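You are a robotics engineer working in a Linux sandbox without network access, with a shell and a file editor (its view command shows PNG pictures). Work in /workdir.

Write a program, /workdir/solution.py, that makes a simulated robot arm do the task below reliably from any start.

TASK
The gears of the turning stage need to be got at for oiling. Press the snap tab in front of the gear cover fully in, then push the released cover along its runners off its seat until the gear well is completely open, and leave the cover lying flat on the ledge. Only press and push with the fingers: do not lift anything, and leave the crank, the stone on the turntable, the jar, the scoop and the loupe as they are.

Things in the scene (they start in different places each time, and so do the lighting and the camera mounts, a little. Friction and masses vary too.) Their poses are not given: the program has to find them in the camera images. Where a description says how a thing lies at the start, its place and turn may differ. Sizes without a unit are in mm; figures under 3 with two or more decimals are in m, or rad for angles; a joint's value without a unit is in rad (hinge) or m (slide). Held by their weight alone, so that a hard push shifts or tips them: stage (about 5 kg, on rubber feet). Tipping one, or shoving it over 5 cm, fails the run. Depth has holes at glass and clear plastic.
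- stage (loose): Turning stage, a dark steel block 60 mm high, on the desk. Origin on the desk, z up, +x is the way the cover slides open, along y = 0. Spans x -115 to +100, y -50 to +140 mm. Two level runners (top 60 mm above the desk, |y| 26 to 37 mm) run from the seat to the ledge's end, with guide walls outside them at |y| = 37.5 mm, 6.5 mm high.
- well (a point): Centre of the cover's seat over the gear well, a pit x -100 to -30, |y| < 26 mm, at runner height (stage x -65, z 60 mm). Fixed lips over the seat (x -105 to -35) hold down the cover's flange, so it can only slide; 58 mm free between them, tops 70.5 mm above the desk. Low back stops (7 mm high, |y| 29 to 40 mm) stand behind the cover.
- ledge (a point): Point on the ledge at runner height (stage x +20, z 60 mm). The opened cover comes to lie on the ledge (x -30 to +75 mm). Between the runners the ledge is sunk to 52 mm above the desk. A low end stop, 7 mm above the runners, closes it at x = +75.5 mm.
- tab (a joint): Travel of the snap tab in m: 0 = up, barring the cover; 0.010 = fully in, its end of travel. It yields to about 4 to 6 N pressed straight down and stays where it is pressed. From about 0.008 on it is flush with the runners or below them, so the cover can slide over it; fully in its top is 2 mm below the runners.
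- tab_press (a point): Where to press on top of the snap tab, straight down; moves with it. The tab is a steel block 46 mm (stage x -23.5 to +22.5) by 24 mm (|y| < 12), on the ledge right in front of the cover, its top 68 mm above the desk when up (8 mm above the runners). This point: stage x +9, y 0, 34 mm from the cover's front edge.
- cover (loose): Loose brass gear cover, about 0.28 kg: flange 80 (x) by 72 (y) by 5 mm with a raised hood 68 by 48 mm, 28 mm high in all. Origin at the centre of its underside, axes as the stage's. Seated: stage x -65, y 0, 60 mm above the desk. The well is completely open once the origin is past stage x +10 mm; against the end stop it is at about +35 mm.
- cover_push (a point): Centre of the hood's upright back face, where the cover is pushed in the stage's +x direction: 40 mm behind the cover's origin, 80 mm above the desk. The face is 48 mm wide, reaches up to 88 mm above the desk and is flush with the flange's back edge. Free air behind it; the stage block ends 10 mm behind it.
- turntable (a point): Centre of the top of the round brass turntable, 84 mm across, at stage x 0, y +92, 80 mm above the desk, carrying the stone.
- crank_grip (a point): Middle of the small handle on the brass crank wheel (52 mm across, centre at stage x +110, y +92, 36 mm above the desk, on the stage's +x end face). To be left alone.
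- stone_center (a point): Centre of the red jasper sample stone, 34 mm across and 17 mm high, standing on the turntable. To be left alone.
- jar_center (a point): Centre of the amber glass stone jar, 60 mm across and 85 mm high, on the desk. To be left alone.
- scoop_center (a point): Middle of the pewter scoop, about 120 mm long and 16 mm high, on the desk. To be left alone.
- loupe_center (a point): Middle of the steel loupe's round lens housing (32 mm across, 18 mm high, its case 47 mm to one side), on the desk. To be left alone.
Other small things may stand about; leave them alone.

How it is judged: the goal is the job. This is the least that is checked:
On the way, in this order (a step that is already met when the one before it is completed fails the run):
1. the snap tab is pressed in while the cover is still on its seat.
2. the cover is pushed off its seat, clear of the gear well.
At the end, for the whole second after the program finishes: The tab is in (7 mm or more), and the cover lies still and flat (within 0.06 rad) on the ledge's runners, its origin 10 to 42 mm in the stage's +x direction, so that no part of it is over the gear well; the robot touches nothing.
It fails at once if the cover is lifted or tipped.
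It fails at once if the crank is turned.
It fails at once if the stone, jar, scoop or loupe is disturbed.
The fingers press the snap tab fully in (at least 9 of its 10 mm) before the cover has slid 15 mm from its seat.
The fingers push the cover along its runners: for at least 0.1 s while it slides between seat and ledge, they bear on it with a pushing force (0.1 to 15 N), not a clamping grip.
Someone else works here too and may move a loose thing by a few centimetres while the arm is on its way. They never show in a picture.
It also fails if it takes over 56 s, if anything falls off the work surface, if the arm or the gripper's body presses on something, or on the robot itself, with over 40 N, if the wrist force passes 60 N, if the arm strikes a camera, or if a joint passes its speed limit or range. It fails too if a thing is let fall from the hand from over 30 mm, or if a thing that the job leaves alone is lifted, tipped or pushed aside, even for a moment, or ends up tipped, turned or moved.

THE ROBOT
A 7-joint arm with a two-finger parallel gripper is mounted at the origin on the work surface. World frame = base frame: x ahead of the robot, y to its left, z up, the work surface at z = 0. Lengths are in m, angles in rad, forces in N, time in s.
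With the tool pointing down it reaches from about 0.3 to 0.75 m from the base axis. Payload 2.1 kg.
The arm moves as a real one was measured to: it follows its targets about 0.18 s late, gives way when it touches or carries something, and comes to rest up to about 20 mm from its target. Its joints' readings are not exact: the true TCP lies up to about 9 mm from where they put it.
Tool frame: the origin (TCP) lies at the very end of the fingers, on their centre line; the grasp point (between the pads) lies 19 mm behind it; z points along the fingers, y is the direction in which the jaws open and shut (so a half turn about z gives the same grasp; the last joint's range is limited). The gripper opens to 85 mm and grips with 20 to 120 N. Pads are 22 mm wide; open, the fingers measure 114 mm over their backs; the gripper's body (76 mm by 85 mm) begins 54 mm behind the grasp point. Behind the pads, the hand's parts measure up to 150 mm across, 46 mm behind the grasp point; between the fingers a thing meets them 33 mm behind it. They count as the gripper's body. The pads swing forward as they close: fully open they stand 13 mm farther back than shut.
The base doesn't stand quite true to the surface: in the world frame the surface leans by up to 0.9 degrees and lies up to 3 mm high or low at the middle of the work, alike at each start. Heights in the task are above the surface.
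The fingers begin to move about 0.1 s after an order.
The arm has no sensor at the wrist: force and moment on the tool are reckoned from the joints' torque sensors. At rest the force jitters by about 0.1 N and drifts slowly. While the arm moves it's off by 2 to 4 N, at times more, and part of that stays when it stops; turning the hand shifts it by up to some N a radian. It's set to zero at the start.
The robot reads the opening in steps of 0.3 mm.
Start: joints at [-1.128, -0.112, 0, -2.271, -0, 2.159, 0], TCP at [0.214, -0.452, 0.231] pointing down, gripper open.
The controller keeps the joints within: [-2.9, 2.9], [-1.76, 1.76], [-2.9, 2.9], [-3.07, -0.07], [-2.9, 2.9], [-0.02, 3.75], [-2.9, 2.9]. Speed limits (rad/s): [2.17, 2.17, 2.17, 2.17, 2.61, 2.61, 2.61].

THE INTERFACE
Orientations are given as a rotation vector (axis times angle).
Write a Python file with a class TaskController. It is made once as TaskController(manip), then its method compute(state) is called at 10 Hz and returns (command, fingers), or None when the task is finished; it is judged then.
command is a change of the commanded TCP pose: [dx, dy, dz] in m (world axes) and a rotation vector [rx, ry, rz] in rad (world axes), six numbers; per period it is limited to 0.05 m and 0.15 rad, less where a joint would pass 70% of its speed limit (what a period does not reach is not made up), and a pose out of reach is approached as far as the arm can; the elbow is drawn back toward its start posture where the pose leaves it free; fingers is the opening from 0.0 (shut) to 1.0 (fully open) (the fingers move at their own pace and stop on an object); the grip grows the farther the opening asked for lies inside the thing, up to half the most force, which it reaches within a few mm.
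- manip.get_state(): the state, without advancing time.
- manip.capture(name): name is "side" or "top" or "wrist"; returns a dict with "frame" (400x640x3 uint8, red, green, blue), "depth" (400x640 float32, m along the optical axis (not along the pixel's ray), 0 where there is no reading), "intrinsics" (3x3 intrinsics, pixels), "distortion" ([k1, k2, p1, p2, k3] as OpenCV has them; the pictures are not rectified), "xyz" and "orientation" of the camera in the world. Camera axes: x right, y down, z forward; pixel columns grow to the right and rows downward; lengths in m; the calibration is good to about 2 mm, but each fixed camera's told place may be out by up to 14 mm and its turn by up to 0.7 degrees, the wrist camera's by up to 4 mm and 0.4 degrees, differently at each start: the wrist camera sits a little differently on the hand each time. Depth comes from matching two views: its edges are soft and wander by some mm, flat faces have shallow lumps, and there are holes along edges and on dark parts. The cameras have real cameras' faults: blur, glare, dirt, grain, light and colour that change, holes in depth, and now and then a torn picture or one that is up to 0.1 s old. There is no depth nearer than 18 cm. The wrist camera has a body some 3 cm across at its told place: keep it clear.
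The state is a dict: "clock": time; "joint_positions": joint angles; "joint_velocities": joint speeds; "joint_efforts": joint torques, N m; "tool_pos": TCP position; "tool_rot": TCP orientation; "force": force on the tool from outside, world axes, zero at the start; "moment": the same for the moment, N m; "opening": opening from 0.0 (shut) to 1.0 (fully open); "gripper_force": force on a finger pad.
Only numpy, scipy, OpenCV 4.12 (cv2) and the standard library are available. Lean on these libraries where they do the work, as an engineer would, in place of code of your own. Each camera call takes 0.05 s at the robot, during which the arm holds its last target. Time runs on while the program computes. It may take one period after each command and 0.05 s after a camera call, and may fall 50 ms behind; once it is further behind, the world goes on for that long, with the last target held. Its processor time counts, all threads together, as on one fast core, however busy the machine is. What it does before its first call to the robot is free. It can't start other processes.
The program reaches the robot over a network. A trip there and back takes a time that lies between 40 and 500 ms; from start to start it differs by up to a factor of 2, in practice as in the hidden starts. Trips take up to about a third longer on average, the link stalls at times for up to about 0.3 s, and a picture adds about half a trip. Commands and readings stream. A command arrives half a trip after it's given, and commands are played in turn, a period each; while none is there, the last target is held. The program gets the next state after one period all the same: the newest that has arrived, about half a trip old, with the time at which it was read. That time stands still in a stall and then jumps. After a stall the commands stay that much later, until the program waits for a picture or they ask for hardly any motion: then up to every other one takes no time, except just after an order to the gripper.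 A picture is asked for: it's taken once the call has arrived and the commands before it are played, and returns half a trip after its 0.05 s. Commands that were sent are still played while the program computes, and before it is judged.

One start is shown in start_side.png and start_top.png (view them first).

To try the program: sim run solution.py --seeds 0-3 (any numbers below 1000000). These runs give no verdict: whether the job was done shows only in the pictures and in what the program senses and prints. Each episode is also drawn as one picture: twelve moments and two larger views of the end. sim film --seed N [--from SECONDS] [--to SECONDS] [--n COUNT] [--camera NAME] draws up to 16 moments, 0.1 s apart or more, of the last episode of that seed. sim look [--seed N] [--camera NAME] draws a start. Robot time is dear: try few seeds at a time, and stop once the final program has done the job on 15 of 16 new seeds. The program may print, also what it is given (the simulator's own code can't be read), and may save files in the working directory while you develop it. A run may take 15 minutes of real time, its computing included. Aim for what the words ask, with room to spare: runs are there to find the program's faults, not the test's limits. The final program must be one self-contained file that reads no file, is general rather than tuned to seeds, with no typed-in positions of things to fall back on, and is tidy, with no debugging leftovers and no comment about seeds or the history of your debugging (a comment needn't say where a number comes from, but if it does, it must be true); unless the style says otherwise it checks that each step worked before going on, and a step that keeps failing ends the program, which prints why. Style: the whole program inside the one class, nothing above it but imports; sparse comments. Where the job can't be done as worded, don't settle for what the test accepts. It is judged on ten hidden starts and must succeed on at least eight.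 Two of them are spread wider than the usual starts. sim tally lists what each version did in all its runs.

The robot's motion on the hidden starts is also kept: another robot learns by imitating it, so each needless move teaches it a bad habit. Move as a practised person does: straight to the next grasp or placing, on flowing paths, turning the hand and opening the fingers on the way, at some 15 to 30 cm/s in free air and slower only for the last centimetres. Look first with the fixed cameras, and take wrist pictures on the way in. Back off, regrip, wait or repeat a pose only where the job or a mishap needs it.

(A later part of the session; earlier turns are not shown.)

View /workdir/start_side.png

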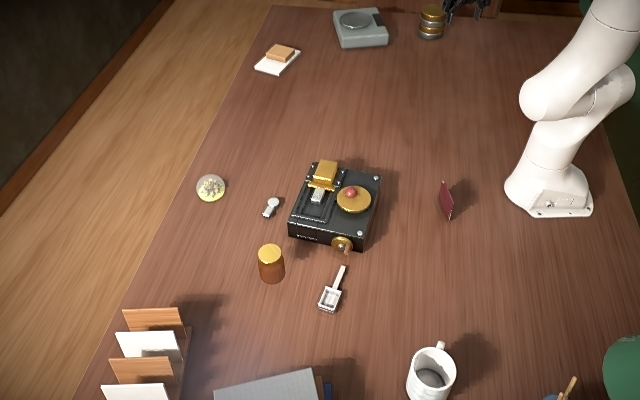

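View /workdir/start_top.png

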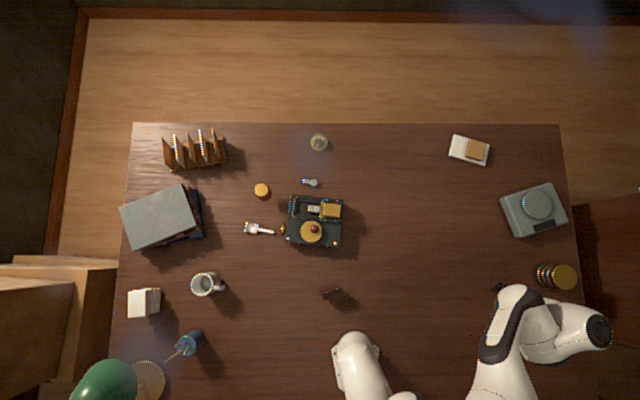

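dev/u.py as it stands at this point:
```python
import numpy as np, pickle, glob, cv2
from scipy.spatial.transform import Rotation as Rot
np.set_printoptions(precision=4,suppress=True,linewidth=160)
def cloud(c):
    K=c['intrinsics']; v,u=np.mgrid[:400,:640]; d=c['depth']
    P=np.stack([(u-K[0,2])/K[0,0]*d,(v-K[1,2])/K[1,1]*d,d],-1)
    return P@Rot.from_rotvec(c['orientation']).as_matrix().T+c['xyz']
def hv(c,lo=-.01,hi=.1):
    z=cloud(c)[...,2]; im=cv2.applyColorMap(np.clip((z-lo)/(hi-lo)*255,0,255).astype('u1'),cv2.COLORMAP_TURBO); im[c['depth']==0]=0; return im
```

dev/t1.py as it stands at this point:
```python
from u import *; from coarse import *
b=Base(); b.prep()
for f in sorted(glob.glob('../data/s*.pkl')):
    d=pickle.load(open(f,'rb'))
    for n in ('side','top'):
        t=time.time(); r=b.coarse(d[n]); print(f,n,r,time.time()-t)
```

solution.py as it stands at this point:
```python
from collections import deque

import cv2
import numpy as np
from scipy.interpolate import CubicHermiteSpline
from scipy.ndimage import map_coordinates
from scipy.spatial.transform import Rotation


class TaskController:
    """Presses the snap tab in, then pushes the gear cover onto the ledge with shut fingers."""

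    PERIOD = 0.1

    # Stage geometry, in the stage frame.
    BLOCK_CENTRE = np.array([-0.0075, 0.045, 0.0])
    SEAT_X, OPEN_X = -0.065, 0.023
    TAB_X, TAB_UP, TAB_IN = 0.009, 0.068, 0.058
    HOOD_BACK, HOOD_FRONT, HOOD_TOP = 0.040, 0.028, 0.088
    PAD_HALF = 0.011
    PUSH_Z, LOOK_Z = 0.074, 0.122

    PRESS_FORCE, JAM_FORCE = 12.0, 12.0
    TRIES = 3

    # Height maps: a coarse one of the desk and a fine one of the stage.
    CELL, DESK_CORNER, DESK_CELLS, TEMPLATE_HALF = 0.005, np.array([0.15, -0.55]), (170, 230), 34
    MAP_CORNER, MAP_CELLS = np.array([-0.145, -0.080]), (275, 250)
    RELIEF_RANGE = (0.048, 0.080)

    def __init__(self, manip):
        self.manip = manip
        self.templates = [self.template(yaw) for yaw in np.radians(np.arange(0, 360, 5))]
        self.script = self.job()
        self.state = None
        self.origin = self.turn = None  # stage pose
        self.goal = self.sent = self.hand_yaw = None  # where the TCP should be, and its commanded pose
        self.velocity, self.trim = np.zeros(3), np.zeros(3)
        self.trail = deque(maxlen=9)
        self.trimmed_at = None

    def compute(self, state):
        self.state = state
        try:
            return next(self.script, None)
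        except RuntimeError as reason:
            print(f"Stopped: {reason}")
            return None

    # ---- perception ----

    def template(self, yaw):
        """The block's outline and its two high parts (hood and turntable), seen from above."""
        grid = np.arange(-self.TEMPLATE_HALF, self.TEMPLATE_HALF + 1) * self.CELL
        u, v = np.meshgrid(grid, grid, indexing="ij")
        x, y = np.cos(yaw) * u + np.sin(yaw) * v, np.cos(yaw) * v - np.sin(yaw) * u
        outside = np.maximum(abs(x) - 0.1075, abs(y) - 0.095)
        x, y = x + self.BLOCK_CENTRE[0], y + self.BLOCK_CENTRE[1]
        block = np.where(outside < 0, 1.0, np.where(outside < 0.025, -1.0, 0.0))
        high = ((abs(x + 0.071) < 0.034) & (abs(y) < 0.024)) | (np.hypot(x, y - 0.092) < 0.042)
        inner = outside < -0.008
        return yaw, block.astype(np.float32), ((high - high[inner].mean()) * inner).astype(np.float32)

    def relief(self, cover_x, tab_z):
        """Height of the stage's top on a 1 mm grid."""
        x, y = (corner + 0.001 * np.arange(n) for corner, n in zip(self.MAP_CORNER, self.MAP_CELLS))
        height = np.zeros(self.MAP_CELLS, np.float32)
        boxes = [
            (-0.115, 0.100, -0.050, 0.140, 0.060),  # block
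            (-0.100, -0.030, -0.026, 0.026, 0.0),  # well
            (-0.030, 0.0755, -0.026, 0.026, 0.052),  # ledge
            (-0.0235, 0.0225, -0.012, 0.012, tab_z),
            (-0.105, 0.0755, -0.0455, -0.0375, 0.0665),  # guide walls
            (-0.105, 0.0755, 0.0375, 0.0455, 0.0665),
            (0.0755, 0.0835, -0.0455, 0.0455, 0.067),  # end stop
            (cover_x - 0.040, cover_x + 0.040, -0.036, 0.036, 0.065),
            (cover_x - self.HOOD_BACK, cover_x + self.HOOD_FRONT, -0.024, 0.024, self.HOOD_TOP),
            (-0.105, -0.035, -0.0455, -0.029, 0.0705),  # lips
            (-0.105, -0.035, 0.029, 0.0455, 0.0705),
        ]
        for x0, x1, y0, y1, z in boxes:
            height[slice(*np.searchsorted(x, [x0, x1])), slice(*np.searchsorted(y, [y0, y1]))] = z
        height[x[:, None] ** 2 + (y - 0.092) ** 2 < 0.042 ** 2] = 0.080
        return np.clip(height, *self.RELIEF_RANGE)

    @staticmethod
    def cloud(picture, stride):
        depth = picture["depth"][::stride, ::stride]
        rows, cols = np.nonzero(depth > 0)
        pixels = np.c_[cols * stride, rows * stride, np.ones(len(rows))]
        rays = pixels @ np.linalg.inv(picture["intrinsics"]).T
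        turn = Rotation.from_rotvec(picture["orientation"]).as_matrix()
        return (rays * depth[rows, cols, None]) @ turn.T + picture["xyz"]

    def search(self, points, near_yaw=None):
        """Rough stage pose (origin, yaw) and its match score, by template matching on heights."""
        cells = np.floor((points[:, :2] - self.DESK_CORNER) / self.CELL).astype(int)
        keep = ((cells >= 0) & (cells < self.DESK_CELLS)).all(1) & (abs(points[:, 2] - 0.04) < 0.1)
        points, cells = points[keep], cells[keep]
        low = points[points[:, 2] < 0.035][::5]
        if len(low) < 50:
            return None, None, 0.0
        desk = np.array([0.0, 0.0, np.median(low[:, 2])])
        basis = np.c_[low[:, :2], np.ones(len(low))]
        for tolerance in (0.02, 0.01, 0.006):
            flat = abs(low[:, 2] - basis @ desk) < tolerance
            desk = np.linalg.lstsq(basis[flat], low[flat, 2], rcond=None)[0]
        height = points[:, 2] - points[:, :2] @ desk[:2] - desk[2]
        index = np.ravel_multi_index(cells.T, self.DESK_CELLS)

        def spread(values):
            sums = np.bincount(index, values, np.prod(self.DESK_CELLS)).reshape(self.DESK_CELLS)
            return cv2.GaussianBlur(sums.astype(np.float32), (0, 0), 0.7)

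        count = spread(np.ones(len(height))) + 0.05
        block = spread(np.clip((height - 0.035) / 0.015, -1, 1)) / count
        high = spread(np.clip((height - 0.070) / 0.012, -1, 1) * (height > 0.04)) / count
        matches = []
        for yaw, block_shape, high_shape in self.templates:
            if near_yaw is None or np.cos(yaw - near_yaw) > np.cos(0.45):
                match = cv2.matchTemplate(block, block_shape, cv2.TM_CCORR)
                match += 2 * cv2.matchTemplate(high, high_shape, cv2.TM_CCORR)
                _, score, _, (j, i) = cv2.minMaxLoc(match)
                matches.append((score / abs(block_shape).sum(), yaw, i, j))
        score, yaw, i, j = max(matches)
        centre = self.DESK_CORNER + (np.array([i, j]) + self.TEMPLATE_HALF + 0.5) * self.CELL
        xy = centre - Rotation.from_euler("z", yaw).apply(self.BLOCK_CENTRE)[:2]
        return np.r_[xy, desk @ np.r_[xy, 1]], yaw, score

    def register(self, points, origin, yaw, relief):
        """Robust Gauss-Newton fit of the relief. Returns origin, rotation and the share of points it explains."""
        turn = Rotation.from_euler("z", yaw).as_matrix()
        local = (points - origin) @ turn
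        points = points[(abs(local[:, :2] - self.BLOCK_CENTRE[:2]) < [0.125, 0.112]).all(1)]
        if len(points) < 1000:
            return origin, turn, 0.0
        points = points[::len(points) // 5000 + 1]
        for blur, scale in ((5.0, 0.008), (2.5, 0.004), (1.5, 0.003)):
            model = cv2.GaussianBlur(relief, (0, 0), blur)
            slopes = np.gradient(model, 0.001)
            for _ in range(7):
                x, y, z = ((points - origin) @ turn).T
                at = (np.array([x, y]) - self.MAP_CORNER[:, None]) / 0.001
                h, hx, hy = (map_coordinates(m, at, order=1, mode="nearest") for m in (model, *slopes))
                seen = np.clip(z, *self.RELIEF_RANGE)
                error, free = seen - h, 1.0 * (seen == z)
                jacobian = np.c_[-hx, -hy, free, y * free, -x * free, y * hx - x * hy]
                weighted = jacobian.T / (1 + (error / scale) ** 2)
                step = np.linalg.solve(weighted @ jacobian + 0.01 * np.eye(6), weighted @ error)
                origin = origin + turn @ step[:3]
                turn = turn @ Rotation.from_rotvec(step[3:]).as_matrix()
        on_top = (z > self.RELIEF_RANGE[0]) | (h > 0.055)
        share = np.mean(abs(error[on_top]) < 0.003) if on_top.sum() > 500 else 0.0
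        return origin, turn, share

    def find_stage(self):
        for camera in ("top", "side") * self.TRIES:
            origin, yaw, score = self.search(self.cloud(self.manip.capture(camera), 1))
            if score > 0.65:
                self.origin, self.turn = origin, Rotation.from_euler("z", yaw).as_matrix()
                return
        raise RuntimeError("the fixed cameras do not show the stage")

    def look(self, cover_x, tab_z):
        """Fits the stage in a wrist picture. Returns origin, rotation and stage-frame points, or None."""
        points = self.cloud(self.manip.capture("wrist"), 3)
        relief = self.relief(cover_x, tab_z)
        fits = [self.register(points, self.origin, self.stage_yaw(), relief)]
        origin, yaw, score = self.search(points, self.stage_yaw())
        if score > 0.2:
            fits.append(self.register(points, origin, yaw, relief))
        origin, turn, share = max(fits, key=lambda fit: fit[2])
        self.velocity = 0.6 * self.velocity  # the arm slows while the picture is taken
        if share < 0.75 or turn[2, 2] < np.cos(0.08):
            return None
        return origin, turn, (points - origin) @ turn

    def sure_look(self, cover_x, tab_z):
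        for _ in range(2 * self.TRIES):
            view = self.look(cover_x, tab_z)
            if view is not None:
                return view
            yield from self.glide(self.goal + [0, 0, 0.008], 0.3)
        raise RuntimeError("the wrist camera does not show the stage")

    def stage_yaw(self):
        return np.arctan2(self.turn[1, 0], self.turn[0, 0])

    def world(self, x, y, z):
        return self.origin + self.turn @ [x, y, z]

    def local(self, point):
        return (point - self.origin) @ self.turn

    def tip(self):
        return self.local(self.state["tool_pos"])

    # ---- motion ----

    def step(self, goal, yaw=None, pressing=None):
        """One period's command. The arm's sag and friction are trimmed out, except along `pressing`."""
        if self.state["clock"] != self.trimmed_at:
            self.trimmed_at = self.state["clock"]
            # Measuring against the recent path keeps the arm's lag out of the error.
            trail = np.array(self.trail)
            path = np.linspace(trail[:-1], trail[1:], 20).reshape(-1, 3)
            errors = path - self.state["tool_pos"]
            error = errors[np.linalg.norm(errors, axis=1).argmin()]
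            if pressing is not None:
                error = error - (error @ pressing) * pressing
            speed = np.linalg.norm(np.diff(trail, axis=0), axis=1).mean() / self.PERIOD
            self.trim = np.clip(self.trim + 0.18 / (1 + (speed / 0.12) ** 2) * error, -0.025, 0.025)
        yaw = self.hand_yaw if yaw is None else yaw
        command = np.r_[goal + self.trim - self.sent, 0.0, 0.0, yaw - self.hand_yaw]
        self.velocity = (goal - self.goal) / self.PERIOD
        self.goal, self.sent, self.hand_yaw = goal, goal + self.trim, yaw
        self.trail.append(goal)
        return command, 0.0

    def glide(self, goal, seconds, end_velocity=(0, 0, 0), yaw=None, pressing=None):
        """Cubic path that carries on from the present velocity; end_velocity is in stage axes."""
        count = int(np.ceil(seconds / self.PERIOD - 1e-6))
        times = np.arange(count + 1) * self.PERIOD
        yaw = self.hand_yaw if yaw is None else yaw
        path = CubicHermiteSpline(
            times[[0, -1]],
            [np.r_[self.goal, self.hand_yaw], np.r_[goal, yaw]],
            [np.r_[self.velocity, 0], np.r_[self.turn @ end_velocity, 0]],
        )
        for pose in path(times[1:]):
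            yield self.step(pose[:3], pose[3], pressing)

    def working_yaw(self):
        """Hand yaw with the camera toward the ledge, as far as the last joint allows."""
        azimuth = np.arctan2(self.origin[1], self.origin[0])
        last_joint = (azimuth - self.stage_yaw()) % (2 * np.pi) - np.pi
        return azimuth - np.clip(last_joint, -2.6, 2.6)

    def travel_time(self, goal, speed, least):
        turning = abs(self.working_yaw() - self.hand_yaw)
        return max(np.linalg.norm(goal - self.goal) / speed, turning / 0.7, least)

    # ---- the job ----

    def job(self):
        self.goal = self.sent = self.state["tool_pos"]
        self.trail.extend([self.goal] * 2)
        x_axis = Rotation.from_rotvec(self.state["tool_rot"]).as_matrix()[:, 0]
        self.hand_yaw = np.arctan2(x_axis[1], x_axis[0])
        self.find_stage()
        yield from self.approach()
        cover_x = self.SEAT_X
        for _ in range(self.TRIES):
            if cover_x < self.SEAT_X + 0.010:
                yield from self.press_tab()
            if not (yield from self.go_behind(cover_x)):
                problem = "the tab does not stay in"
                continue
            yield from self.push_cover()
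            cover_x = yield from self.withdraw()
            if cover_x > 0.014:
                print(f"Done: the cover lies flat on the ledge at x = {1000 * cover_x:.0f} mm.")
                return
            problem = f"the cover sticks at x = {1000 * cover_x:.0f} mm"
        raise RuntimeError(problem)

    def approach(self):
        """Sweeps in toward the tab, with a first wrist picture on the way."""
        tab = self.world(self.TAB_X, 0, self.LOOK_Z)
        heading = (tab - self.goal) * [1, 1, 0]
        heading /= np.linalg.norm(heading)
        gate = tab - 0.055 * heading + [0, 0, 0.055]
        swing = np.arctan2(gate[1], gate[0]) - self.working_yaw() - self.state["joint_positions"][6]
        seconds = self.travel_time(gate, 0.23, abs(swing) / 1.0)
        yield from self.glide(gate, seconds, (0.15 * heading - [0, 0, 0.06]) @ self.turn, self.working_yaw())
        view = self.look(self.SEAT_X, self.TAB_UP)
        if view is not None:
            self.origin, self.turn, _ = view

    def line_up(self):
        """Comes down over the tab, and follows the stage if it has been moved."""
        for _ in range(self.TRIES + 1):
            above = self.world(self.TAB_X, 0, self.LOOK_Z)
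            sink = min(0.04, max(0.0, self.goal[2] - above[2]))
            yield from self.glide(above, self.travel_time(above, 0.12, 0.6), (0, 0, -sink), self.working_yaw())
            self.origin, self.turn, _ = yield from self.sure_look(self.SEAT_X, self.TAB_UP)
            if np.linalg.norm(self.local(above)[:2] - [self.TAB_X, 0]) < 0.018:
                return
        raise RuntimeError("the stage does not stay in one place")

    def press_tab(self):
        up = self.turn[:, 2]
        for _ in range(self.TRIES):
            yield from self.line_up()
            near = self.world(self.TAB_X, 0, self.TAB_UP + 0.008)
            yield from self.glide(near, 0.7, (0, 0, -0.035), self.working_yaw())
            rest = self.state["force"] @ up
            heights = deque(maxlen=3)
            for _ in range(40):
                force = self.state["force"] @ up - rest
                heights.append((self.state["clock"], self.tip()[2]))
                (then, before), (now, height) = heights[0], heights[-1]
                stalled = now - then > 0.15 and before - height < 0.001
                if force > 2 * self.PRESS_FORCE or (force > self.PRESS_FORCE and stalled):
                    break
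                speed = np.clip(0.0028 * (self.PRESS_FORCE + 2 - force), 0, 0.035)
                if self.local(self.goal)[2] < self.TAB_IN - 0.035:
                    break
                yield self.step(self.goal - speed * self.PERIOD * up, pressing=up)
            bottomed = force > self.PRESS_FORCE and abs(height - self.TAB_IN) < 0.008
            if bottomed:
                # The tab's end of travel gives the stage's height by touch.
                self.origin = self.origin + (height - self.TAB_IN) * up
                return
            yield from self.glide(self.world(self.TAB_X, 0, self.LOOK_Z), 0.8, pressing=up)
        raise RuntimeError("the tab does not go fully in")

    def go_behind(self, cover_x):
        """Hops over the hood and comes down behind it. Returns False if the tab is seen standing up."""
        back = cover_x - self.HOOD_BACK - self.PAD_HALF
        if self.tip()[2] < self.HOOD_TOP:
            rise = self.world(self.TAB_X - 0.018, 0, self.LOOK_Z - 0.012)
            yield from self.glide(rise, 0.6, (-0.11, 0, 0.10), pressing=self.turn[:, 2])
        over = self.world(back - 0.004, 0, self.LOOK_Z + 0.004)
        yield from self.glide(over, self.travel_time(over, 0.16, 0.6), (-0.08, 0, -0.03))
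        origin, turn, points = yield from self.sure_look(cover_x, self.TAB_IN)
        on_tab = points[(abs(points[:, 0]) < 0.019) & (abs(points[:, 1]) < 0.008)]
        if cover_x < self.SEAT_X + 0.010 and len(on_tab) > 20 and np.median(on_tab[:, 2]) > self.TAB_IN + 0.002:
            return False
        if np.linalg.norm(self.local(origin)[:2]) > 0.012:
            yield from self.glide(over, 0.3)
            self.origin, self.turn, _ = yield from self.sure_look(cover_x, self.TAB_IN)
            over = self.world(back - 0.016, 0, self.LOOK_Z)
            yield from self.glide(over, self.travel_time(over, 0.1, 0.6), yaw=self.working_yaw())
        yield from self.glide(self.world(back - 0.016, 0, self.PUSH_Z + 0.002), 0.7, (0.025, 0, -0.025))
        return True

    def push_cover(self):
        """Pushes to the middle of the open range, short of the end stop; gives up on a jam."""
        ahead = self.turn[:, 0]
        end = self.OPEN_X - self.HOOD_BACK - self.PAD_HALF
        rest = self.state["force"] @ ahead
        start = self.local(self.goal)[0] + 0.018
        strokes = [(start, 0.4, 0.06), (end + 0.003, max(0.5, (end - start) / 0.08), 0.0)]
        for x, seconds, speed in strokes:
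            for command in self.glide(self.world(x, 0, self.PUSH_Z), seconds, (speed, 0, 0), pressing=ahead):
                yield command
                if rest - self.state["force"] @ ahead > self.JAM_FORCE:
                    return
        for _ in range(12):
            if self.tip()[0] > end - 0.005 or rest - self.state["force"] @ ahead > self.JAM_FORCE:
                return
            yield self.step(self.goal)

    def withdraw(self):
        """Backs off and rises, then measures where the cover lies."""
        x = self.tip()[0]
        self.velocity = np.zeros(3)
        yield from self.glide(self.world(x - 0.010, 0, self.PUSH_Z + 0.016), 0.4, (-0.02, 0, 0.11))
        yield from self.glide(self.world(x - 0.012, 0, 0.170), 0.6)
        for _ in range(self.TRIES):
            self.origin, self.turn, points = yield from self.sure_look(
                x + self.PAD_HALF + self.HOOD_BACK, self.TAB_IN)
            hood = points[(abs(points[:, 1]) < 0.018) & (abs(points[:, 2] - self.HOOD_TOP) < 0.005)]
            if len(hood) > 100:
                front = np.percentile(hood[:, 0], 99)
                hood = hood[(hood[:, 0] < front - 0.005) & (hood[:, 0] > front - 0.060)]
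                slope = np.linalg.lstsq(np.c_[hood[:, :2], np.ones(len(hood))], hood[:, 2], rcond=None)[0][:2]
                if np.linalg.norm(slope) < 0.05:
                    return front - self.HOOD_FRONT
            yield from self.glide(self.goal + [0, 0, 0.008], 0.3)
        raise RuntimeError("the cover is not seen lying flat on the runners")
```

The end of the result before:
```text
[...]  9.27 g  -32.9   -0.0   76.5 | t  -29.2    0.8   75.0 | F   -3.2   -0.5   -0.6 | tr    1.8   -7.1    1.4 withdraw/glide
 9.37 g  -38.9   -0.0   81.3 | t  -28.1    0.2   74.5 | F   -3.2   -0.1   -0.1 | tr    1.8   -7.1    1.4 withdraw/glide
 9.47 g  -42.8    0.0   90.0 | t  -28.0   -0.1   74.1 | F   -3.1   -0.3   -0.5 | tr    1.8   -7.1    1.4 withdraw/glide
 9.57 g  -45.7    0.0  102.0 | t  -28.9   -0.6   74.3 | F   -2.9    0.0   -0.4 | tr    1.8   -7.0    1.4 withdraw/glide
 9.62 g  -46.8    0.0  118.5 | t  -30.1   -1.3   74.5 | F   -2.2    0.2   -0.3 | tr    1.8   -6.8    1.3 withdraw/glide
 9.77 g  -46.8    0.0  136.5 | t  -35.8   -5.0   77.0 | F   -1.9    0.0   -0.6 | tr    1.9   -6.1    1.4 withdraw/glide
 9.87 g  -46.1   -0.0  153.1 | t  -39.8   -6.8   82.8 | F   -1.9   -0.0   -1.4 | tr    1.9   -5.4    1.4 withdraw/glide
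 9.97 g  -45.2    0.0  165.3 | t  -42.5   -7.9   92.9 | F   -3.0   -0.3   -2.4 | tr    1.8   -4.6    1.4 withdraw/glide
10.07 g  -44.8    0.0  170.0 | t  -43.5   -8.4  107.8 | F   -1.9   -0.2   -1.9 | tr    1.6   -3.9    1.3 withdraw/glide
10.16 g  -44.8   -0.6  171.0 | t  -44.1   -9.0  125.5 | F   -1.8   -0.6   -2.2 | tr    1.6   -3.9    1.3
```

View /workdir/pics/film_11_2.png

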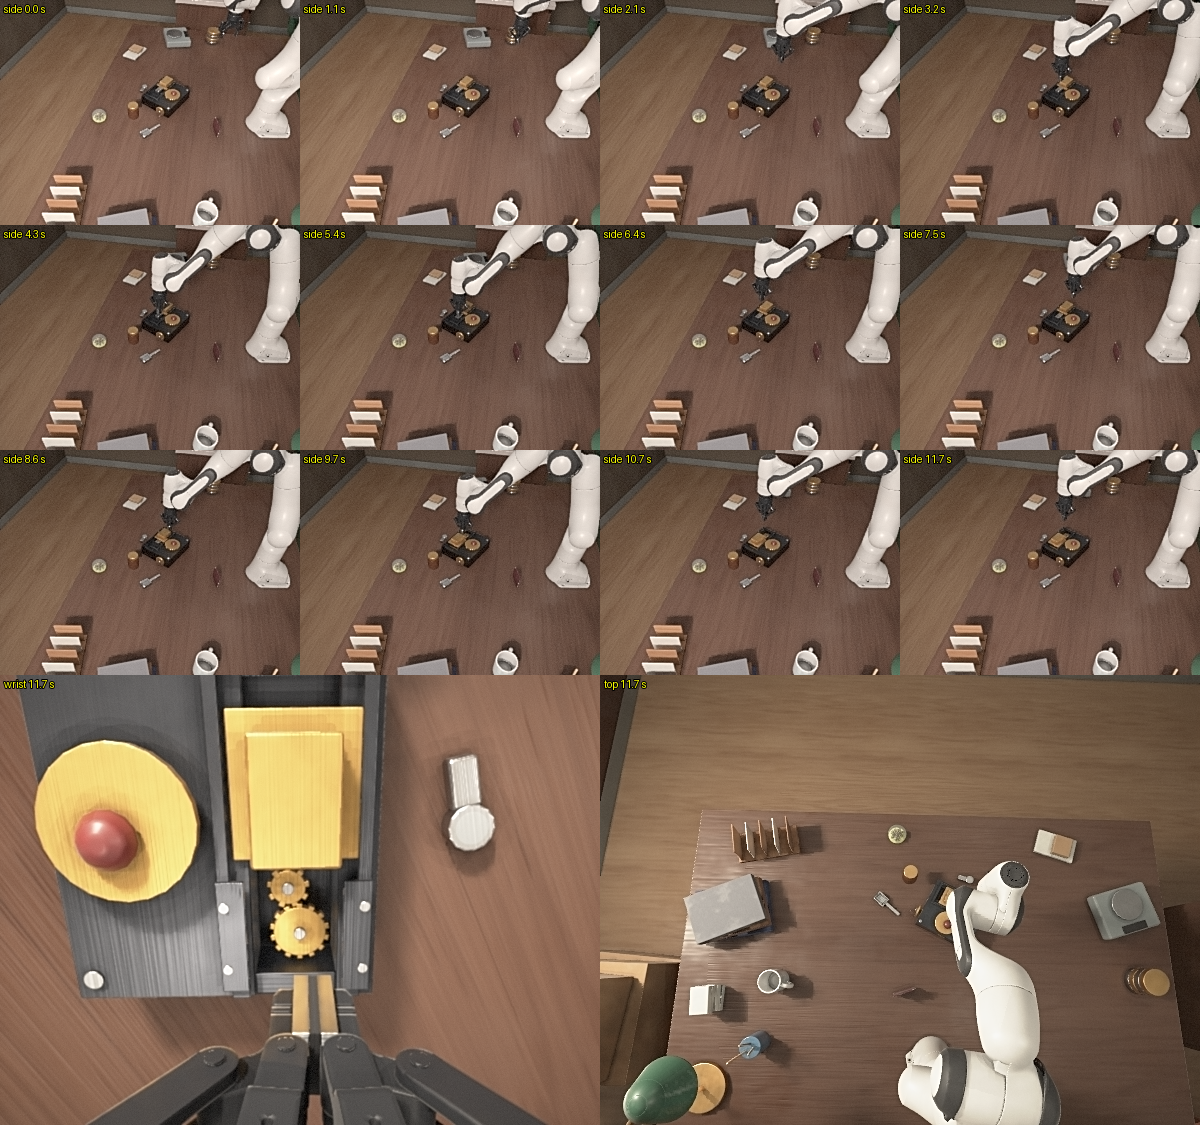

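```bash
cd /workdir/dev; cat > ident.py <<'E'
from u import *
from scipy.optimize import least_squares
A=[0,0,0,.0825,-.0825,0,.088];D=[.333,0,.316,0,.384,0,0];AL=np.array([0,-1,1,1,-1,1,1])*np.pi/2
def fk(q,L=0):
    T=np.eye(4);o=[];z=[]
    for a,d,al,t in zip(A,D,AL,q):
        ca,sa,c,s=np.cos(al),np.sin(al),np.cos(t),np.sin(t)
        T=T@np.array([[c,-s,0,a],[s*ca,c*ca,-sa,-sa*d],[s*sa,c*sa,ca,ca*d],[0,0,0,1]]);o.append(T[:3,3]);z.append(T[:3,2])
    p=T[:3,3]+L*T[:3,2];z=np.array(z)
    return p,T[:3,:3],np.vstack([np.cross(z,p-np.array(o)).T,z.T])
runs=[]
for f in sorted(glob.glob('../data/e*.pkl')):
    log,_,_=pickle.load(open(f,'rb')); runs.append([(s,p) for s,p in log if p is not None])
for f in sorted(glob.glob('../data/r*.pkl'))[:2]:
    log,_=pickle.load(open(f,'rb')); runs.append([(l[0],l[6]+l[7]@l[1]+l[7]@l[4]) for l in log])
st=runs[0][50][0];p,R,J=fk(st['joint_positions']);print(R.T@(st['tool_pos']-p),R.T@Rot.from_rotvec(st['tool_rot']).as_matrix())
L=(R.T@(st['tool_pos']-p))[2]
def build(run,d):
    t=np.array([s['clock'] for s,_ in run]); P=np.array([p for _,p in run]); tc=t.copy()
    for k in range(len(t)-2,-1,-1):
        if t[k+1]-t[k]>.2: tc[k]=t[k+1]-.1
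    tc=np.maximum.accumulate(tc); tt=[];pp=[]
    for k in range(1,len(t)):
        tt+=[max(tc[k],tt[-1] if tt else 0),]; tt+=[tt[-1]+.0999]; pp+=[P[k-1],P[k]]
    X=[];Y=[]
    for k,(s,_) in enumerate(run):
        if t[k]<3.2 or abs(s['force'][2])>3.5: continue
        qd=s['joint_velocities']; _,R,J=fk(s['joint_positions'],L)
        e=np.array([np.interp(t[k]-d,tt,np.array(pp)[:,i]) for i in range(3)])-s['tool_pos']
        er=np.cross(R[:,2],[0,0,-1]); w=np.array([1,1,1,.25,.25])
        Jw=J[:5]*w[:,None]
        qdd=(run[min(k+1,len(t)-1)][0]['joint_velocities']-run[k-1][0]['joint_velocities'])/max(.1,t[min(k+1,len(t)-1)]-t[k-1])
        sg=getattr(build,'sg',np.zeros(7)); sg=np.where(abs(qd)>.012,np.sign(qd),sg); build.sg=sg
        X.append(np.hstack([Jw*qd,Jw*sg,Jw*qdd,Jw[:,[1,3,5]]]));Y.append(np.r_[e,er[:2]]*w)
    return np.vstack(X),np.hstack(Y)
for run in runs:
    best=None
    for d in np.arange(.0,.25,.02):
        X,Y=build(run,d); pr=np.r_[[.18]*7,[0]*7,[0]*7,0,0,0]; lam=np.diag(np.r_[[.08]*7,[.3]*7,[.2]*7,[1]*3])
        c=np.linalg.lstsq(np.vstack([X,lam]),np.r_[Y,lam@pr],rcond=None)[0]; r=np.std(X@c-Y)
        if best is None or r<best[0]: best=(r,d,c)
    r,d,c=best; print('rms',round(r*1e3,2),'d',d,'\n tau',c[:7],'\n delta',c[7:14],'\n M',c[14:21],'b',c[21:])
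E
python3 ident.py
```

```text
[-0.      0.      0.2804] [[ 1. -0. -0.]
 [ 0.  1.  0.]
 [ 0. -0.  1.]]
rms 2.21 d 0.24 
 tau [0.0623 0.1293 0.0519 0.1678 0.2171 0.181  0.1762] 
 delta [-0.0006  0.003   0.0017  0.0019  0.0153  0.0045  0.0005] 
 M [ 0.0063  0.0097  0.0021  0.0022 -0.0005  0.0057 -0.0001] b [-0.0067  0.0008  0.0004]
rms 1.78 d 0.24 
 tau [0.0406 0.1401 0.0538 0.1401 0.1971 0.1875 0.1834] 
 delta [-0.0006  0.0019  0.0003  0.0014  0.0161  0.0034  0.0034] 
 M [ 0.0034  0.0081  0.0017  0.0027 -0.0023  0.003  -0.001 ] b [-0.0107 -0.0027 -0.0035]
rms 1.87 d 0.24 
 tau [0.0464 0.1588 0.0865 0.1601 0.1918 0.2118 0.1775] 
 delta [-0.0004  0.0023  0.0002  0.0033  0.0174  0.0021 -0.0024] 
 M [ 0.0044  0.0055  0.004   0.0031 -0.0013  0.0021  0.0002] b [-0.0063  0.0019 -0.0011]
rms 2.26 d 0.24 
 tau [0.059  0.1014 0.0485 0.0962 0.1347 0.179  0.1808] 
 delta [ 0.0012  0.0025 -0.0003  0.0072  0.0152  0.0009  0.0014] 
 M [ 0.0052  0.0063  0.005   0.0002  0.0075  0.0051 -0.0007] b [-0.0048  0.0006 -0.0023]
rms 2.09 d 0.24 
 tau [0.0499 0.0936 0.0722 0.1185 0.2149 0.1332 0.1775] 
 delta [0.001  0.0036 0.0005 0.0019 0.0123 0.0096 0.0017] 
 M [ 0.0034  0.004   0.0057  0.0047 -0.0112  0.0003 -0.0005] b [-0.0047  0.0027 -0.0024]
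```

```bash
cd /workdir; python3 - <<'E'
s=open('solution.py').read()
def rep(a,b):
    global s
    assert s.count(a)==1,a
    s=s.replace(a,b)
rep("-0.065, 0.023","-0.065, 0.025")
rep("0.074, 0.122","0.076, 0.122")
rep("        self.velocity = 0.6 * self.velocity  # the arm slows while the picture is taken\n","")
rep("""        last_joint = (azimuth - self.stage_yaw()) % (2 * np.pi) - np.pi
""","""        now = self.state["joint_positions"][6]
        last_joint = now + (azimuth - self.stage_yaw() - now) % (2 * np.pi) - np.pi
""")
rep("sink = min(0.04, max(0.0, self.goal[2] - above[2]))","sink = np.clip(2 * (self.goal[2] - above[2]), 0.0, 0.09)")
rep("self.travel_time(above, 0.12, 0.6)","self.travel_time(above, 0.15, 0.5)")
rep("self.glide(near, 0.7, (0, 0, -0.035)","self.glide(near, 0.6, (0, 0, -0.035)")
rep("abs(height - self.TAB_IN) < 0.008","abs(height - self.TAB_IN) < 0.012")
rep("""(height - self.TAB_IN) * up
""","""(height - self.TAB_IN) * up
                self.trim[:2] *= 0.3  # joint friction reverses on the way up
""")
rep("""self.world(back - 0.004, 0, self.LOOK_Z + 0.004)""","""self.world(back - 0.002, 0, self.LOOK_Z + 0.004)""")
rep("(-0.08, 0, -0.03))","(-0.11, 0, -0.06))")
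rep("self.PUSH_Z + 0.002), 0.7,","self.PUSH_Z + 0.002), 0.6,")
open('solution.py','w').write(s)
E
cat > dev/t3.py <<'E'
from u import *; import sys; sys.path.insert(0,'..'); from solution import TaskController as T
t=T(None)
for f in sorted(glob.glob('../data/s*.pkl')):
    d=pickle.load(open(f,'rb'))
    for n in ('top','side'):
        P=t.cloud(d[n],1); o,y,s=t.search(P); Q=P[(np.linalg.norm(P[:,:2]-o[:2],axis=1)>.22)]
        print(n,round(s,2),'elsewhere',t.search(Q))
E
(cd dev; python3 t3.py); cat solution.py dev/wrap.py > dev/logged.py; sim run dev/logged.py --seeds 3-8
```

```text
top 1.08 elsewhere (array([0.4985, 0.0177, 0.0171]), np.float64(3.6651914291880923), np.float32(0.117449276))
side 0.96 elsewhere (array([0.5005, 0.0251, 0.008 ]), np.float64(3.7524578917878086), np.float32(0.13186465))
top 1.1 elsewhere (array([ 0.635 , -0.0175,  0.0091]), np.float64(0.0), np.float32(0.13763723))
side 0.95 elsewhere (array([ 0.615 , -0.0075, -0.0068]), np.float64(0.0), np.float32(0.13594879))
top 1.07 elsewhere (array([ 0.755 ,  0.0875, -0.0145]), np.float64(0.0), np.float32(0.14344536))
side 0.95 elsewhere (array([ 0.7301,  0.1772, -0.0122]), np.float64(3.490658503988659), np.float32(0.14060658))
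top 1.08 elsewhere (array([ 0.595 ,  0.2675, -0.0044]), np.float64(0.0), np.float32(0.13877095))
side 0.95 elsewhere (array([ 0.6   ,  0.2325, -0.0135]), np.float64(0.0), np.float32(0.14017369))
top 1.09 elsewhere (array([ 0.7064,  0.291 , -0.0133]), np.float64(0.2617993877991494), np.float32(0.1278588))
side 0.98 elsewhere (array([0.6467, 0.3651, 0.0009]), np.float64(3.5779249665883754), np.float32(0.13603206))
top 1.1 elsewhere (array([ 0.64  , -0.0025,  0.0046]), np.float64(0.0), np.float32(0.11693434))
side 0.99 elsewhere (array([0.65  , 0.0075, 0.005 ]), np.float64(0.0), np.float32(0.12009488))
seed 3: ran (11.17 s)
  peaks (forces smoothed over 0.04 s; joint_speed as a share of its limit): {'wrist_N': 17.91, 'joint_speed': 0.31}
  printed:
    look t 2.0 cam [ 53.  89. 331.] shift [  0.9   0.7 -13. ] dyaw -3.1 q [0.93 0.93] tab 144 67.8
    look t 2.8 cam [ 93.  22. 289.] shift [ 1.  -1.4  2. ] dyaw 0.1 q [0.91 0.92] tab 189 68.2
    look t 6.2 cam [ -5.   9. 277.] shift [ 1.4 -0.2 -0.1] dyaw 0.2 q [0.93 0.93] tab 243 58.1
    look t 9.7 cam [ 40.   8. 295.] shift [1.  0.4 0.7] dyaw 0.3 q [0.91 0.91] tab 236 87.6
    Done: the cover lies flat on the ledge at x = 20 mm.
    /workdir/data/r372152.pkl [ 0.564 -0.125  0.005] 97
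seed 4: ran (11.94 s)
  peaks (forces smoothed over 0.04 s; joint_speed as a share of its limit): {'wrist_N': 19.93, 'joint_speed': 0.43}
  printed:
    look t 2.9 cam [  8.  42. 330.] shift [ 2.1 -4.  13.6] dyaw 2.4 q [0.93 0.93] tab 199 68.0
    look t 3.6 cam [ 75.  16. 285.] shift [1.1 0.1 2. ] dyaw 0.2 q [0.92 0.92] tab 196 68.2
    look t 6.9 cam [  0.  -8. 271.] shift [ 0.5  1.1 -6.5] dyaw 0.3 q [0.92 0.92] tab 273 58.0
    look t 10.4 cam [ 44.   0. 292.] shift [ 1.3  1.3 -5.4] dyaw 0.8 q [0.89 0.89] tab 221 87.6
    Done: the cover lies flat on the ledge at x = 23 mm.
    /workdir/data/r344190.pkl [0.705 0.013 0.001] 63
seed 5: ran (12.66 s, 0.05 s of it while the program computed)
  peaks (forces smoothed over 0.04 s; joint_speed as a share of its limit): {'wrist_N': 17.51, 'joint_speed': 0.39}
  printed:
    look t 3.6 cam [  9.  47. 331.] shift [-4.1 -1.2 16.9] dyaw 1.3 q [0.93 0.93] tab 200 68.2
    look t 4.3 cam [ 78.  16. 282.] shift [0.8 0.6 1.8] dyaw -0.1 q [0.92 0.93] tab 212 68.0
    look t 7.6 cam [  1.  -9. 271.] shift [ 0.9  0.6 -4.3] dyaw 0.4 q [0.92 0.92] tab 290 58.2
    look t 11.1 cam [ 48.   1. 293.] shift [ 1.4  0.8 -3. ] dyaw 0.5 q [0.91 0.9 ] tab 206 87.5
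    Done: the cover lies flat on the ledge at x = 23 mm.
    /workdir/data/r355514.pkl [0.678 0.206 0.005] 77
seed 6: ran (12.07 s, 0.05 s of it while the program computed)
  peaks (forces smoothed over 0.04 s; joint_speed as a share of its limit): {'wrist_N': 16.75, 'joint_speed': 0.37}
  printed:
    look t 2.5 cam [ 34.  78. 330.] shift [-2.9 -0.9  1.3] dyaw -2.2 q [0.93 0.93] tab 164 67.8
    look t 3.5 cam [ 88.  21. 285.] shift [ 0.6 -0.6  1.9] dyaw -0.1 q [0.92 0.92] tab 198 68.0
    look t 7.1 cam [ -6.   4. 271.] shift [1.7 0.4 1.6] dyaw 0.4 q [0.93 0.93] tab 267 58.2
    look t 10.5 cam [ 43.   4. 293.] shift [2.1 0.8 2.9] dyaw 0.6 q [0.9 0.9] tab 249 87.3
    Done: the cover lies flat on the ledge at x = 22 mm.
    /workdir/data/r379212.pkl [ 0.638 -0.075  0.008] 83
seed 7: ran (12.52 s)
  peaks (forces smoothed over 0.04 s; joint_speed as a share of its limit): {'wrist_N': 18.37, 'joint_speed': 0.38}
  printed:
    look t 3.3 cam [ 11.  49. 331.] shift [-6.3  1.   9.2] dyaw -2.4 q [0.93 0.93] tab 188 67.9
    look t 4.0 cam [ 77.  17. 286.] shift [1.2 0.1 2. ] dyaw -0.0 q [0.93 0.92] tab 196 68.0
    look t 7.4 cam [ -0.  -8. 271.] shift [ 1.   1.3 -1.5] dyaw 0.4 q [0.92 0.92] tab 298 58.0
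    look t 11.0 cam [ 46.  -0. 293.] shift [ 0.2  1.  -0.2] dyaw 0.0 q [0.92 0.92] tab 231 87.5
    Done: the cover lies flat on the ledge at x = 22 mm.
    /workdir/data/r336159.pkl [0.659 0.163 0.007] 73
seed 8: ran (12.88 s)
  peaks (forces smoothed over 0.04 s; joint_speed as a share of its limit): {'wrist_N': 20.73, 'joint_speed': 0.28}
  printed:
    look t 3.1 cam [ 35.  80. 332.] shift [-1.7  1.  -1.9] dyaw 0.9 q [0.92 0.92] tab 153 68.0
    look t 4.1 cam [ 90.  21. 288.] shift [ 0.9 -0.6  1.8] dyaw 0.1 q [0.91 0.91] tab 190 68.1
    look t 7.6 cam [ -8.   2. 273.] shift [ 1.9 -0.3 -1.4] dyaw 0.3 q [0.92 0.92] tab 252 58.0
    look t 11.0 cam [ 43.   8. 308.] shift [ 0.4 -0.1 -0.7] dyaw 0.2 q [0.91 0.91] tab 219 88.0
    Done: the cover lies flat on the ledge at x = 20 mm.
    /workdir/data/r377446.pkl [0.502 0.179 0.006] 111
seed 3 drawn, picture: /workdir/pics/film_17_3.png
seed 4 drawn, picture: /workdir/pics/film_17_4.png
seed 5 drawn, picture: /workdir/pics/film_17_5.png
seed 6 drawn, picture: /workdir/pics/film_17_6.png
seed 7 drawn, picture: /workdir/pics/film_17_7.png
seed 8 drawn, picture: /workdir/pics/film_17_8.png
6 run
```

```bash
cd /workdir; cat > dev/sum.py <<'E'
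from u import *; import sys,os
fs=sorted(glob.glob('/workdir/data/r*.pkl'),key=os.path.getmtime)[-int(sys.argv[1]):]
im=np.full((len(fs)*130,1400,3),255,'u1')
for k,f in enumerate(fs):
    log,pics=pickle.load(open(f,'rb')); t=np.array([l[0]['clock'] for l in log]); T=np.array([l[2] for l in log])*1e3; n=[l[5] for l in log]
    W=np.array([l[0]['tool_pos'] for l in log]); F=np.array([l[3] for l in log])
    pr=(T[:,2]<66)&(T[:,0]>-5); pu=(T[:,2]<86)&(T[:,0]<-20)&(T[:,0]>-118)
    i=np.where((T[:,2]<92)&(T[:,0]<-100))[0][0]; ov=(T[:,0]<-26)&(T[:,0]>-116)&(np.arange(len(t))<i)
    print(f[-11:],'press xy',T[pr,:2].mean(0).round(1),'over hood z',T[ov,2].min().round(),'y',abs(T[ov&(t>t[pr][0]),1]).max().round(),'behind x',T[i,0].round(),'push y',T[pu,1].min().round(),T[pu,1].max().round(),'z',T[pu,2].min().round(),'end',T[pu,0].max().round(),'Fx span',np.ptp(F[pu,0]).round(1))
    ok=np.diff(t)>.02; v=np.linalg.norm(np.diff(W,axis=0),axis=1)[ok]/np.diff(t)[ok]
    cv2.polylines(im,[np.c_[t[1:][ok]*60,k*130+125-v*350].astype('i4')],0,(0,0,0)); cv2.line(im,(0,k*130+125),(800,k*130+125),(200,200,200))
    m=t>2
    cv2.polylines(im,[np.c_[1100+T[m,0],k*130+180-T[m,2]].astype('i4')],0,(255,0,0)); cv2.rectangle(im,(995,k*130+92),(1063,k*130+120),(0,150,200))
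    cv2.polylines(im,[np.c_[1330+T[m,0],k*130+65-T[m,1]].astype('i4')],0,(0,0,255))
cv2.imwrite('/workdir/m.png',im)
E
python3 dev/sum.py 6
```

View /workdir/m.png

View /workdir/pics/film_17_8.png

```text
r372152.pkl press xy [9.1 1.7] over hood z 119.0 y 5.0 behind x -132.0 push y -9.0 -0.0 z 73.0 end -28.0 Fx span 3.9
r344190.pkl press xy [4.9 0.1] over hood z 121.0 y 13.0 behind x -132.0 push y -7.0 8.0 z 75.0 end -24.0 Fx span 2.5
r355514.pkl press xy [5.4 0.9] over hood z 121.0 y 14.0 behind x -133.0 push y -6.0 8.0 z 75.0 end -25.0 Fx span 2.9
r379212.pkl press xy [6.7 1.1] over hood z 124.0 y 6.0 behind x -132.0 push y -7.0 1.0 z 75.0 end -23.0 Fx span 4.5
r377446.pkl press xy [9.4 2. ] over hood z 122.0 y 7.0 behind x -133.0 push y -9.0 0.0 z 74.0 end -25.0 Fx span 5.1
r336159.pkl press xy [6.  0.4] over hood z 121.0 y 13.0 behind x -133.0 push y -6.0 8.0 z 75.0 end -25.0 Fx span 3.4
```

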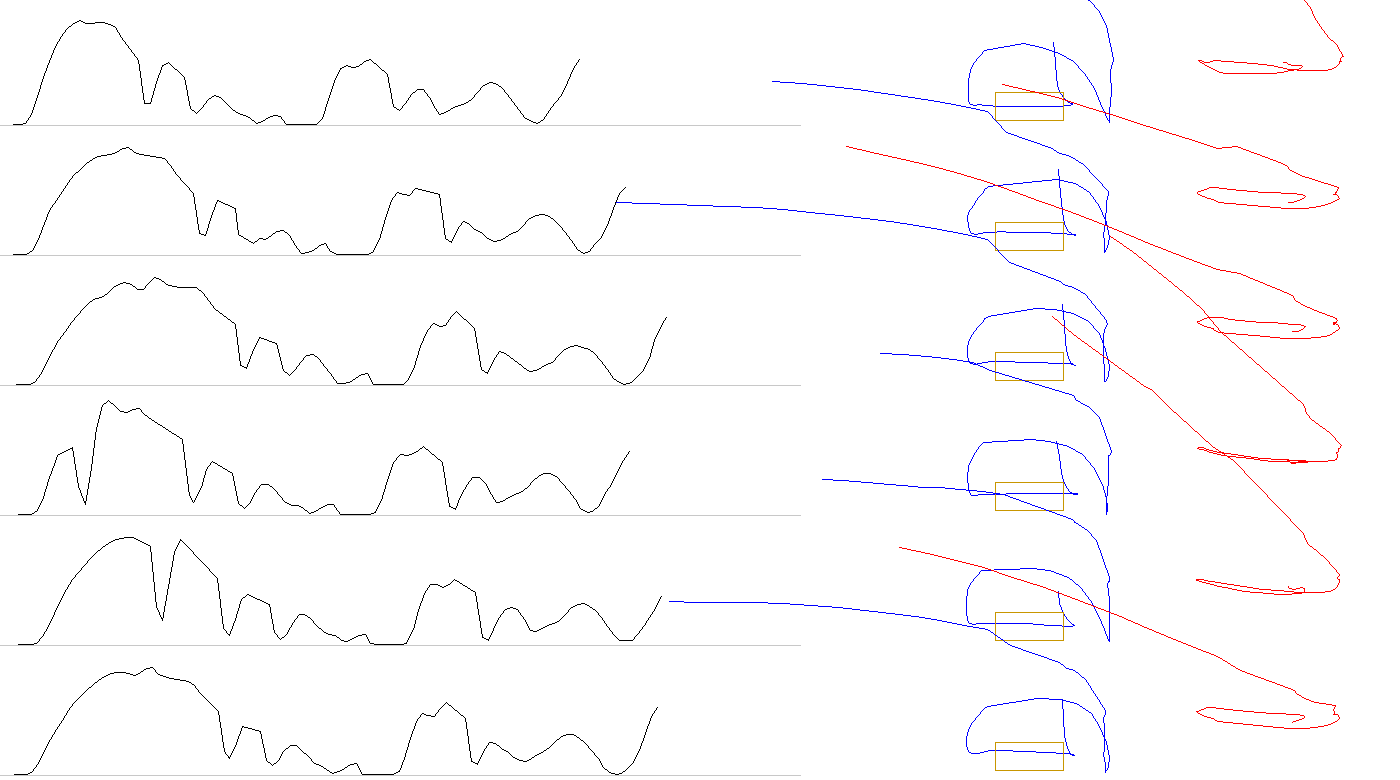

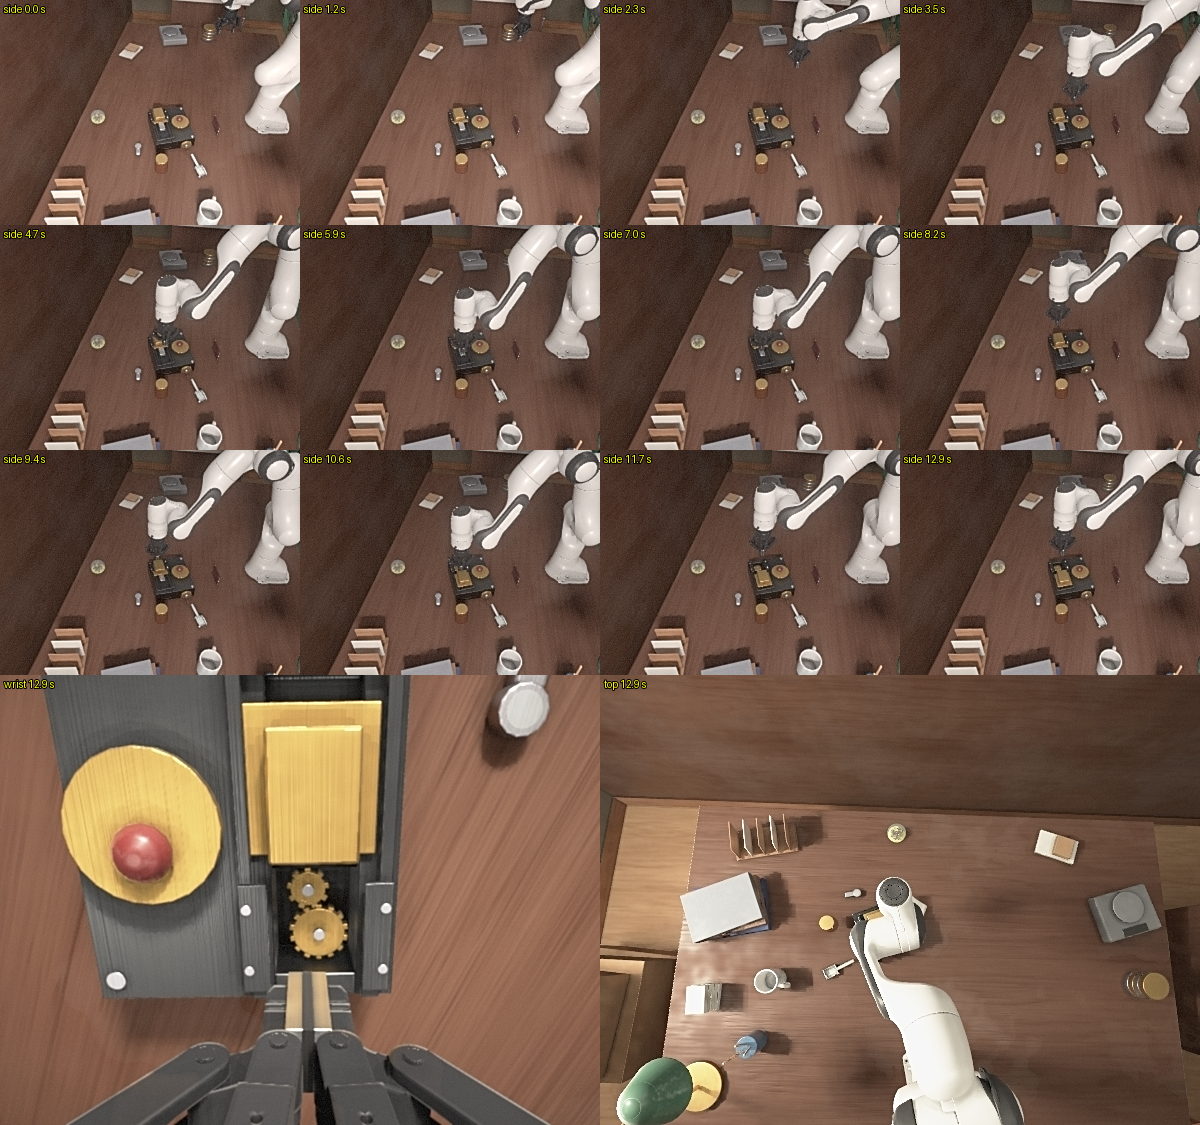

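```bash
cd /workdir; python3 - <<'E'
s=open('solution.py').read()
def rep(a,b):
    global s
    assert s.count(a)==1,a
    s=s.replace(a,b)
rep("abs(height - self.TAB_IN) < 0.012","abs(height - self.TAB_IN) < 0.015")
rep("""            bottomed = force > self.PRESS_FORCE and abs(height - self.TAB_IN) < 0.015
            if bottomed:
""","""            yield self.step(self.goal + (height - self.local(self.goal)[2]) * up, pressing=up)
            self.velocity = 0.08 * up
            if force > self.PRESS_FORCE and abs(height - self.TAB_IN) < 0.015:
""")
rep("self.glide(rise, 0.6,","self.glide(rise, 0.4,")
open('solution.py','w').write(s)
E
cat > dev/t4.py <<'E'
from u import *; import sys,os; sys.path.insert(0,'..'); from solution import TaskController as T
t=T(None)
for f in sorted(glob.glob('/workdir/data/r*.pkl'),key=os.path.getmtime):
    log,pics=pickle.load(open(f,'rb')); o,R=log[-1][6:8]; out=[]
    for c,cx in ((pics[1],-.065),(pics[-1],.022)):
        P=t.cloud(c,3); o2,R2,q=t.register(P,o,np.arctan2(R[1,0],R[0,0]),t.relief(cx,.068 if cx<0 else .058)); L=(P-o2)@R2
        h=L[(abs(L[:,1])<.018)&(abs(L[:,2]-.088)<.005)]; out+=list(np.percentile(h[:,0],[1,99])*1e3+[40,-28])
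    print(np.round(out,1))
E
(cd dev; python3 t4.py)
cat solution.py dev/wrap.py > dev/fa.py; cat >> dev/fa.py <<'E'
_C=TaskController
class TaskController(_C):
    def approach(s):
        yield from super().approach(); s.origin=s.origin+s.turn@[-.03,.025,0]
    def press_tab(s):
        yield from super().press_tab(); s.origin=s.origin+s.turn@[.008,-.025,0]
    n=0
    def push_cover(s):
        s.OPEN_X=-.005 if s.n==0 else .025; s.n+=1
        yield from super().push_cover()
E
cat solution.py dev/wrap.py > dev/fb.py; cat >> dev/fb.py <<'E'
_C=TaskController
class TaskController(_C):
    n=0
    def press_tab(s):
        s.n+=1; print('press',s.n)
        if s.n<3: yield from s.line_up()
        else: yield from super().press_tab()
    def sure_look(s,*a):
        o,R,p=yield from super().sure_look(*a)
        if s.n==2: p=p[(abs(p[:,0])>.02)]
        return o,R,p
E
sim run dev/fa.py --seeds 9; sim run dev/fb.py --seeds 10
```

```text
[-62.5 -65.4  23.3  19.2]
[-60.5 -64.2  22.6  18.4]
[-61.6 -65.6  23.2  20.2]
[-63.1 -66.   25.2  22.5]
[-61.2 -65.8  27.   22.7]
[-61.9 -65.6  26.8  22.3]
[-60.5 -65.3  23.3  19.9]
[-62.  -65.6  24.2  21.4]
seed 9: ran (17.67 s)
  peaks (forces smoothed over 0.04 s; joint_speed as a share of its limit): {'wrist_N': 17.82, 'joint_speed': 0.28}
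  printed:
    look t 3.0 cam [ 50.  89. 331.] shift [-4.6 17.7  0.7] dyaw 0.4 q [0.93 0.92] tab 151 67.9
    look t 3.8 cam [ 98.   5. 290.] shift [ 31.  -25.7   1. ] dyaw 0.2 q [0.41 0.93] tab 208 68.0
    look t 4.5 cam [ 81.  20. 261.] shift [ 0.8 -0.5  0.5] dyaw -0.1 q [0.93 0.92] tab 243 68.1
    look t 7.9 cam [ -5.   5. 274.] shift [-7.2 25.4 -0. ] dyaw 0.1 q [0.91 0.91] tab 285 58.1
    look t 8.4 cam [-34.   6. 264.] shift [-7.  25.  -0.1] dyaw -0.2 q [0.92 0.92] tab 118 58.1
    look t 12.2 cam [ 17.   7. 294.] shift [0.6 0.9 0.3] dyaw 0.7 q [0.89 0.89] tab 286 87.6
    look t 13.1 cam [ 34.   8. 291.] shift [-0.5 -0.1  0.1] dyaw -0.1 q [0.9  0.91] tab 282 87.6
    look t 16.1 cam [ 43.   4. 293.] shift [0.4 0.1 0.2] dyaw 0.2 q [0.89 0.9 ] tab 248 87.5
    Done: the cover lies flat on the ledge at x = 22 mm.
    /workdir/data/r361154.pkl [0.601 0.103 0.007] 111
seed 9 drawn, picture: /workdir/pics/film_18_9.png
1 run
seed 10: ran (18.25 s)
  peaks (forces smoothed over 0.04 s; joint_speed as a share of its limit): {'wrist_N': 14.75, 'joint_speed': 0.46}
  printed:
    look t 2.4 cam [ 11.  51. 330.] shift [-3.   3.8  3.9] dyaw 2.0 q [0.92 0.93] tab 181 68.1
    press 1
    look t 3.2 cam [ 79.  17. 288.] shift [ 1.2 -0.3  1.8] dyaw 0.3 q [0.92 0.93] tab 193 68.2
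    look t 4.2 cam [ -6. -12. 263.] shift [ 0.8  0.5 -0.8] dyaw 0.2 q [0.87 0.87] tab 258 67.9
    press 2
    look t 5.2 cam [ 74.  14. 267.] shift [ 0.5 -0.2  0.3] dyaw 0.1 q [0.93 0.93] tab 227 68.0
    look t 6.2 cam [ -5.  -9. 268.] shift [ 0.8  0.9 -0.8] dyaw 0.3 q [0.86 0.86] tab 315 67.8
    look t 8.8 cam [-42.  -3. 291.] shift [-3.6 -0.3 -1.5] dyaw -1.3 q [0.89 0.89] tab 32 67.7
    press 3
    look t 10.0 cam [ 80.  14. 284.] shift [4.1 0.7 1.7] dyaw 1.2 q [0.92 0.93] tab 208 68.0
    look t 13.3 cam [ -2.  -5. 271.] shift [-2.4  0.  -4.1] dyaw -0.5 q [0.92 0.92] tab 275 58.1
    look t 16.7 cam [ 41.  -1. 292.] shift [-0.1  0.7 -3.3] dyaw 0.1 q [0.92 0.92] tab 247 87.8
    Done: the cover lies flat on the ledge at x = 19 mm.
    /workdir/data/r383164.pkl [ 0.617 -0.059  0.002] 67
seed 10 drawn, picture: /workdir/pics/film_19_10.png
1 run
```

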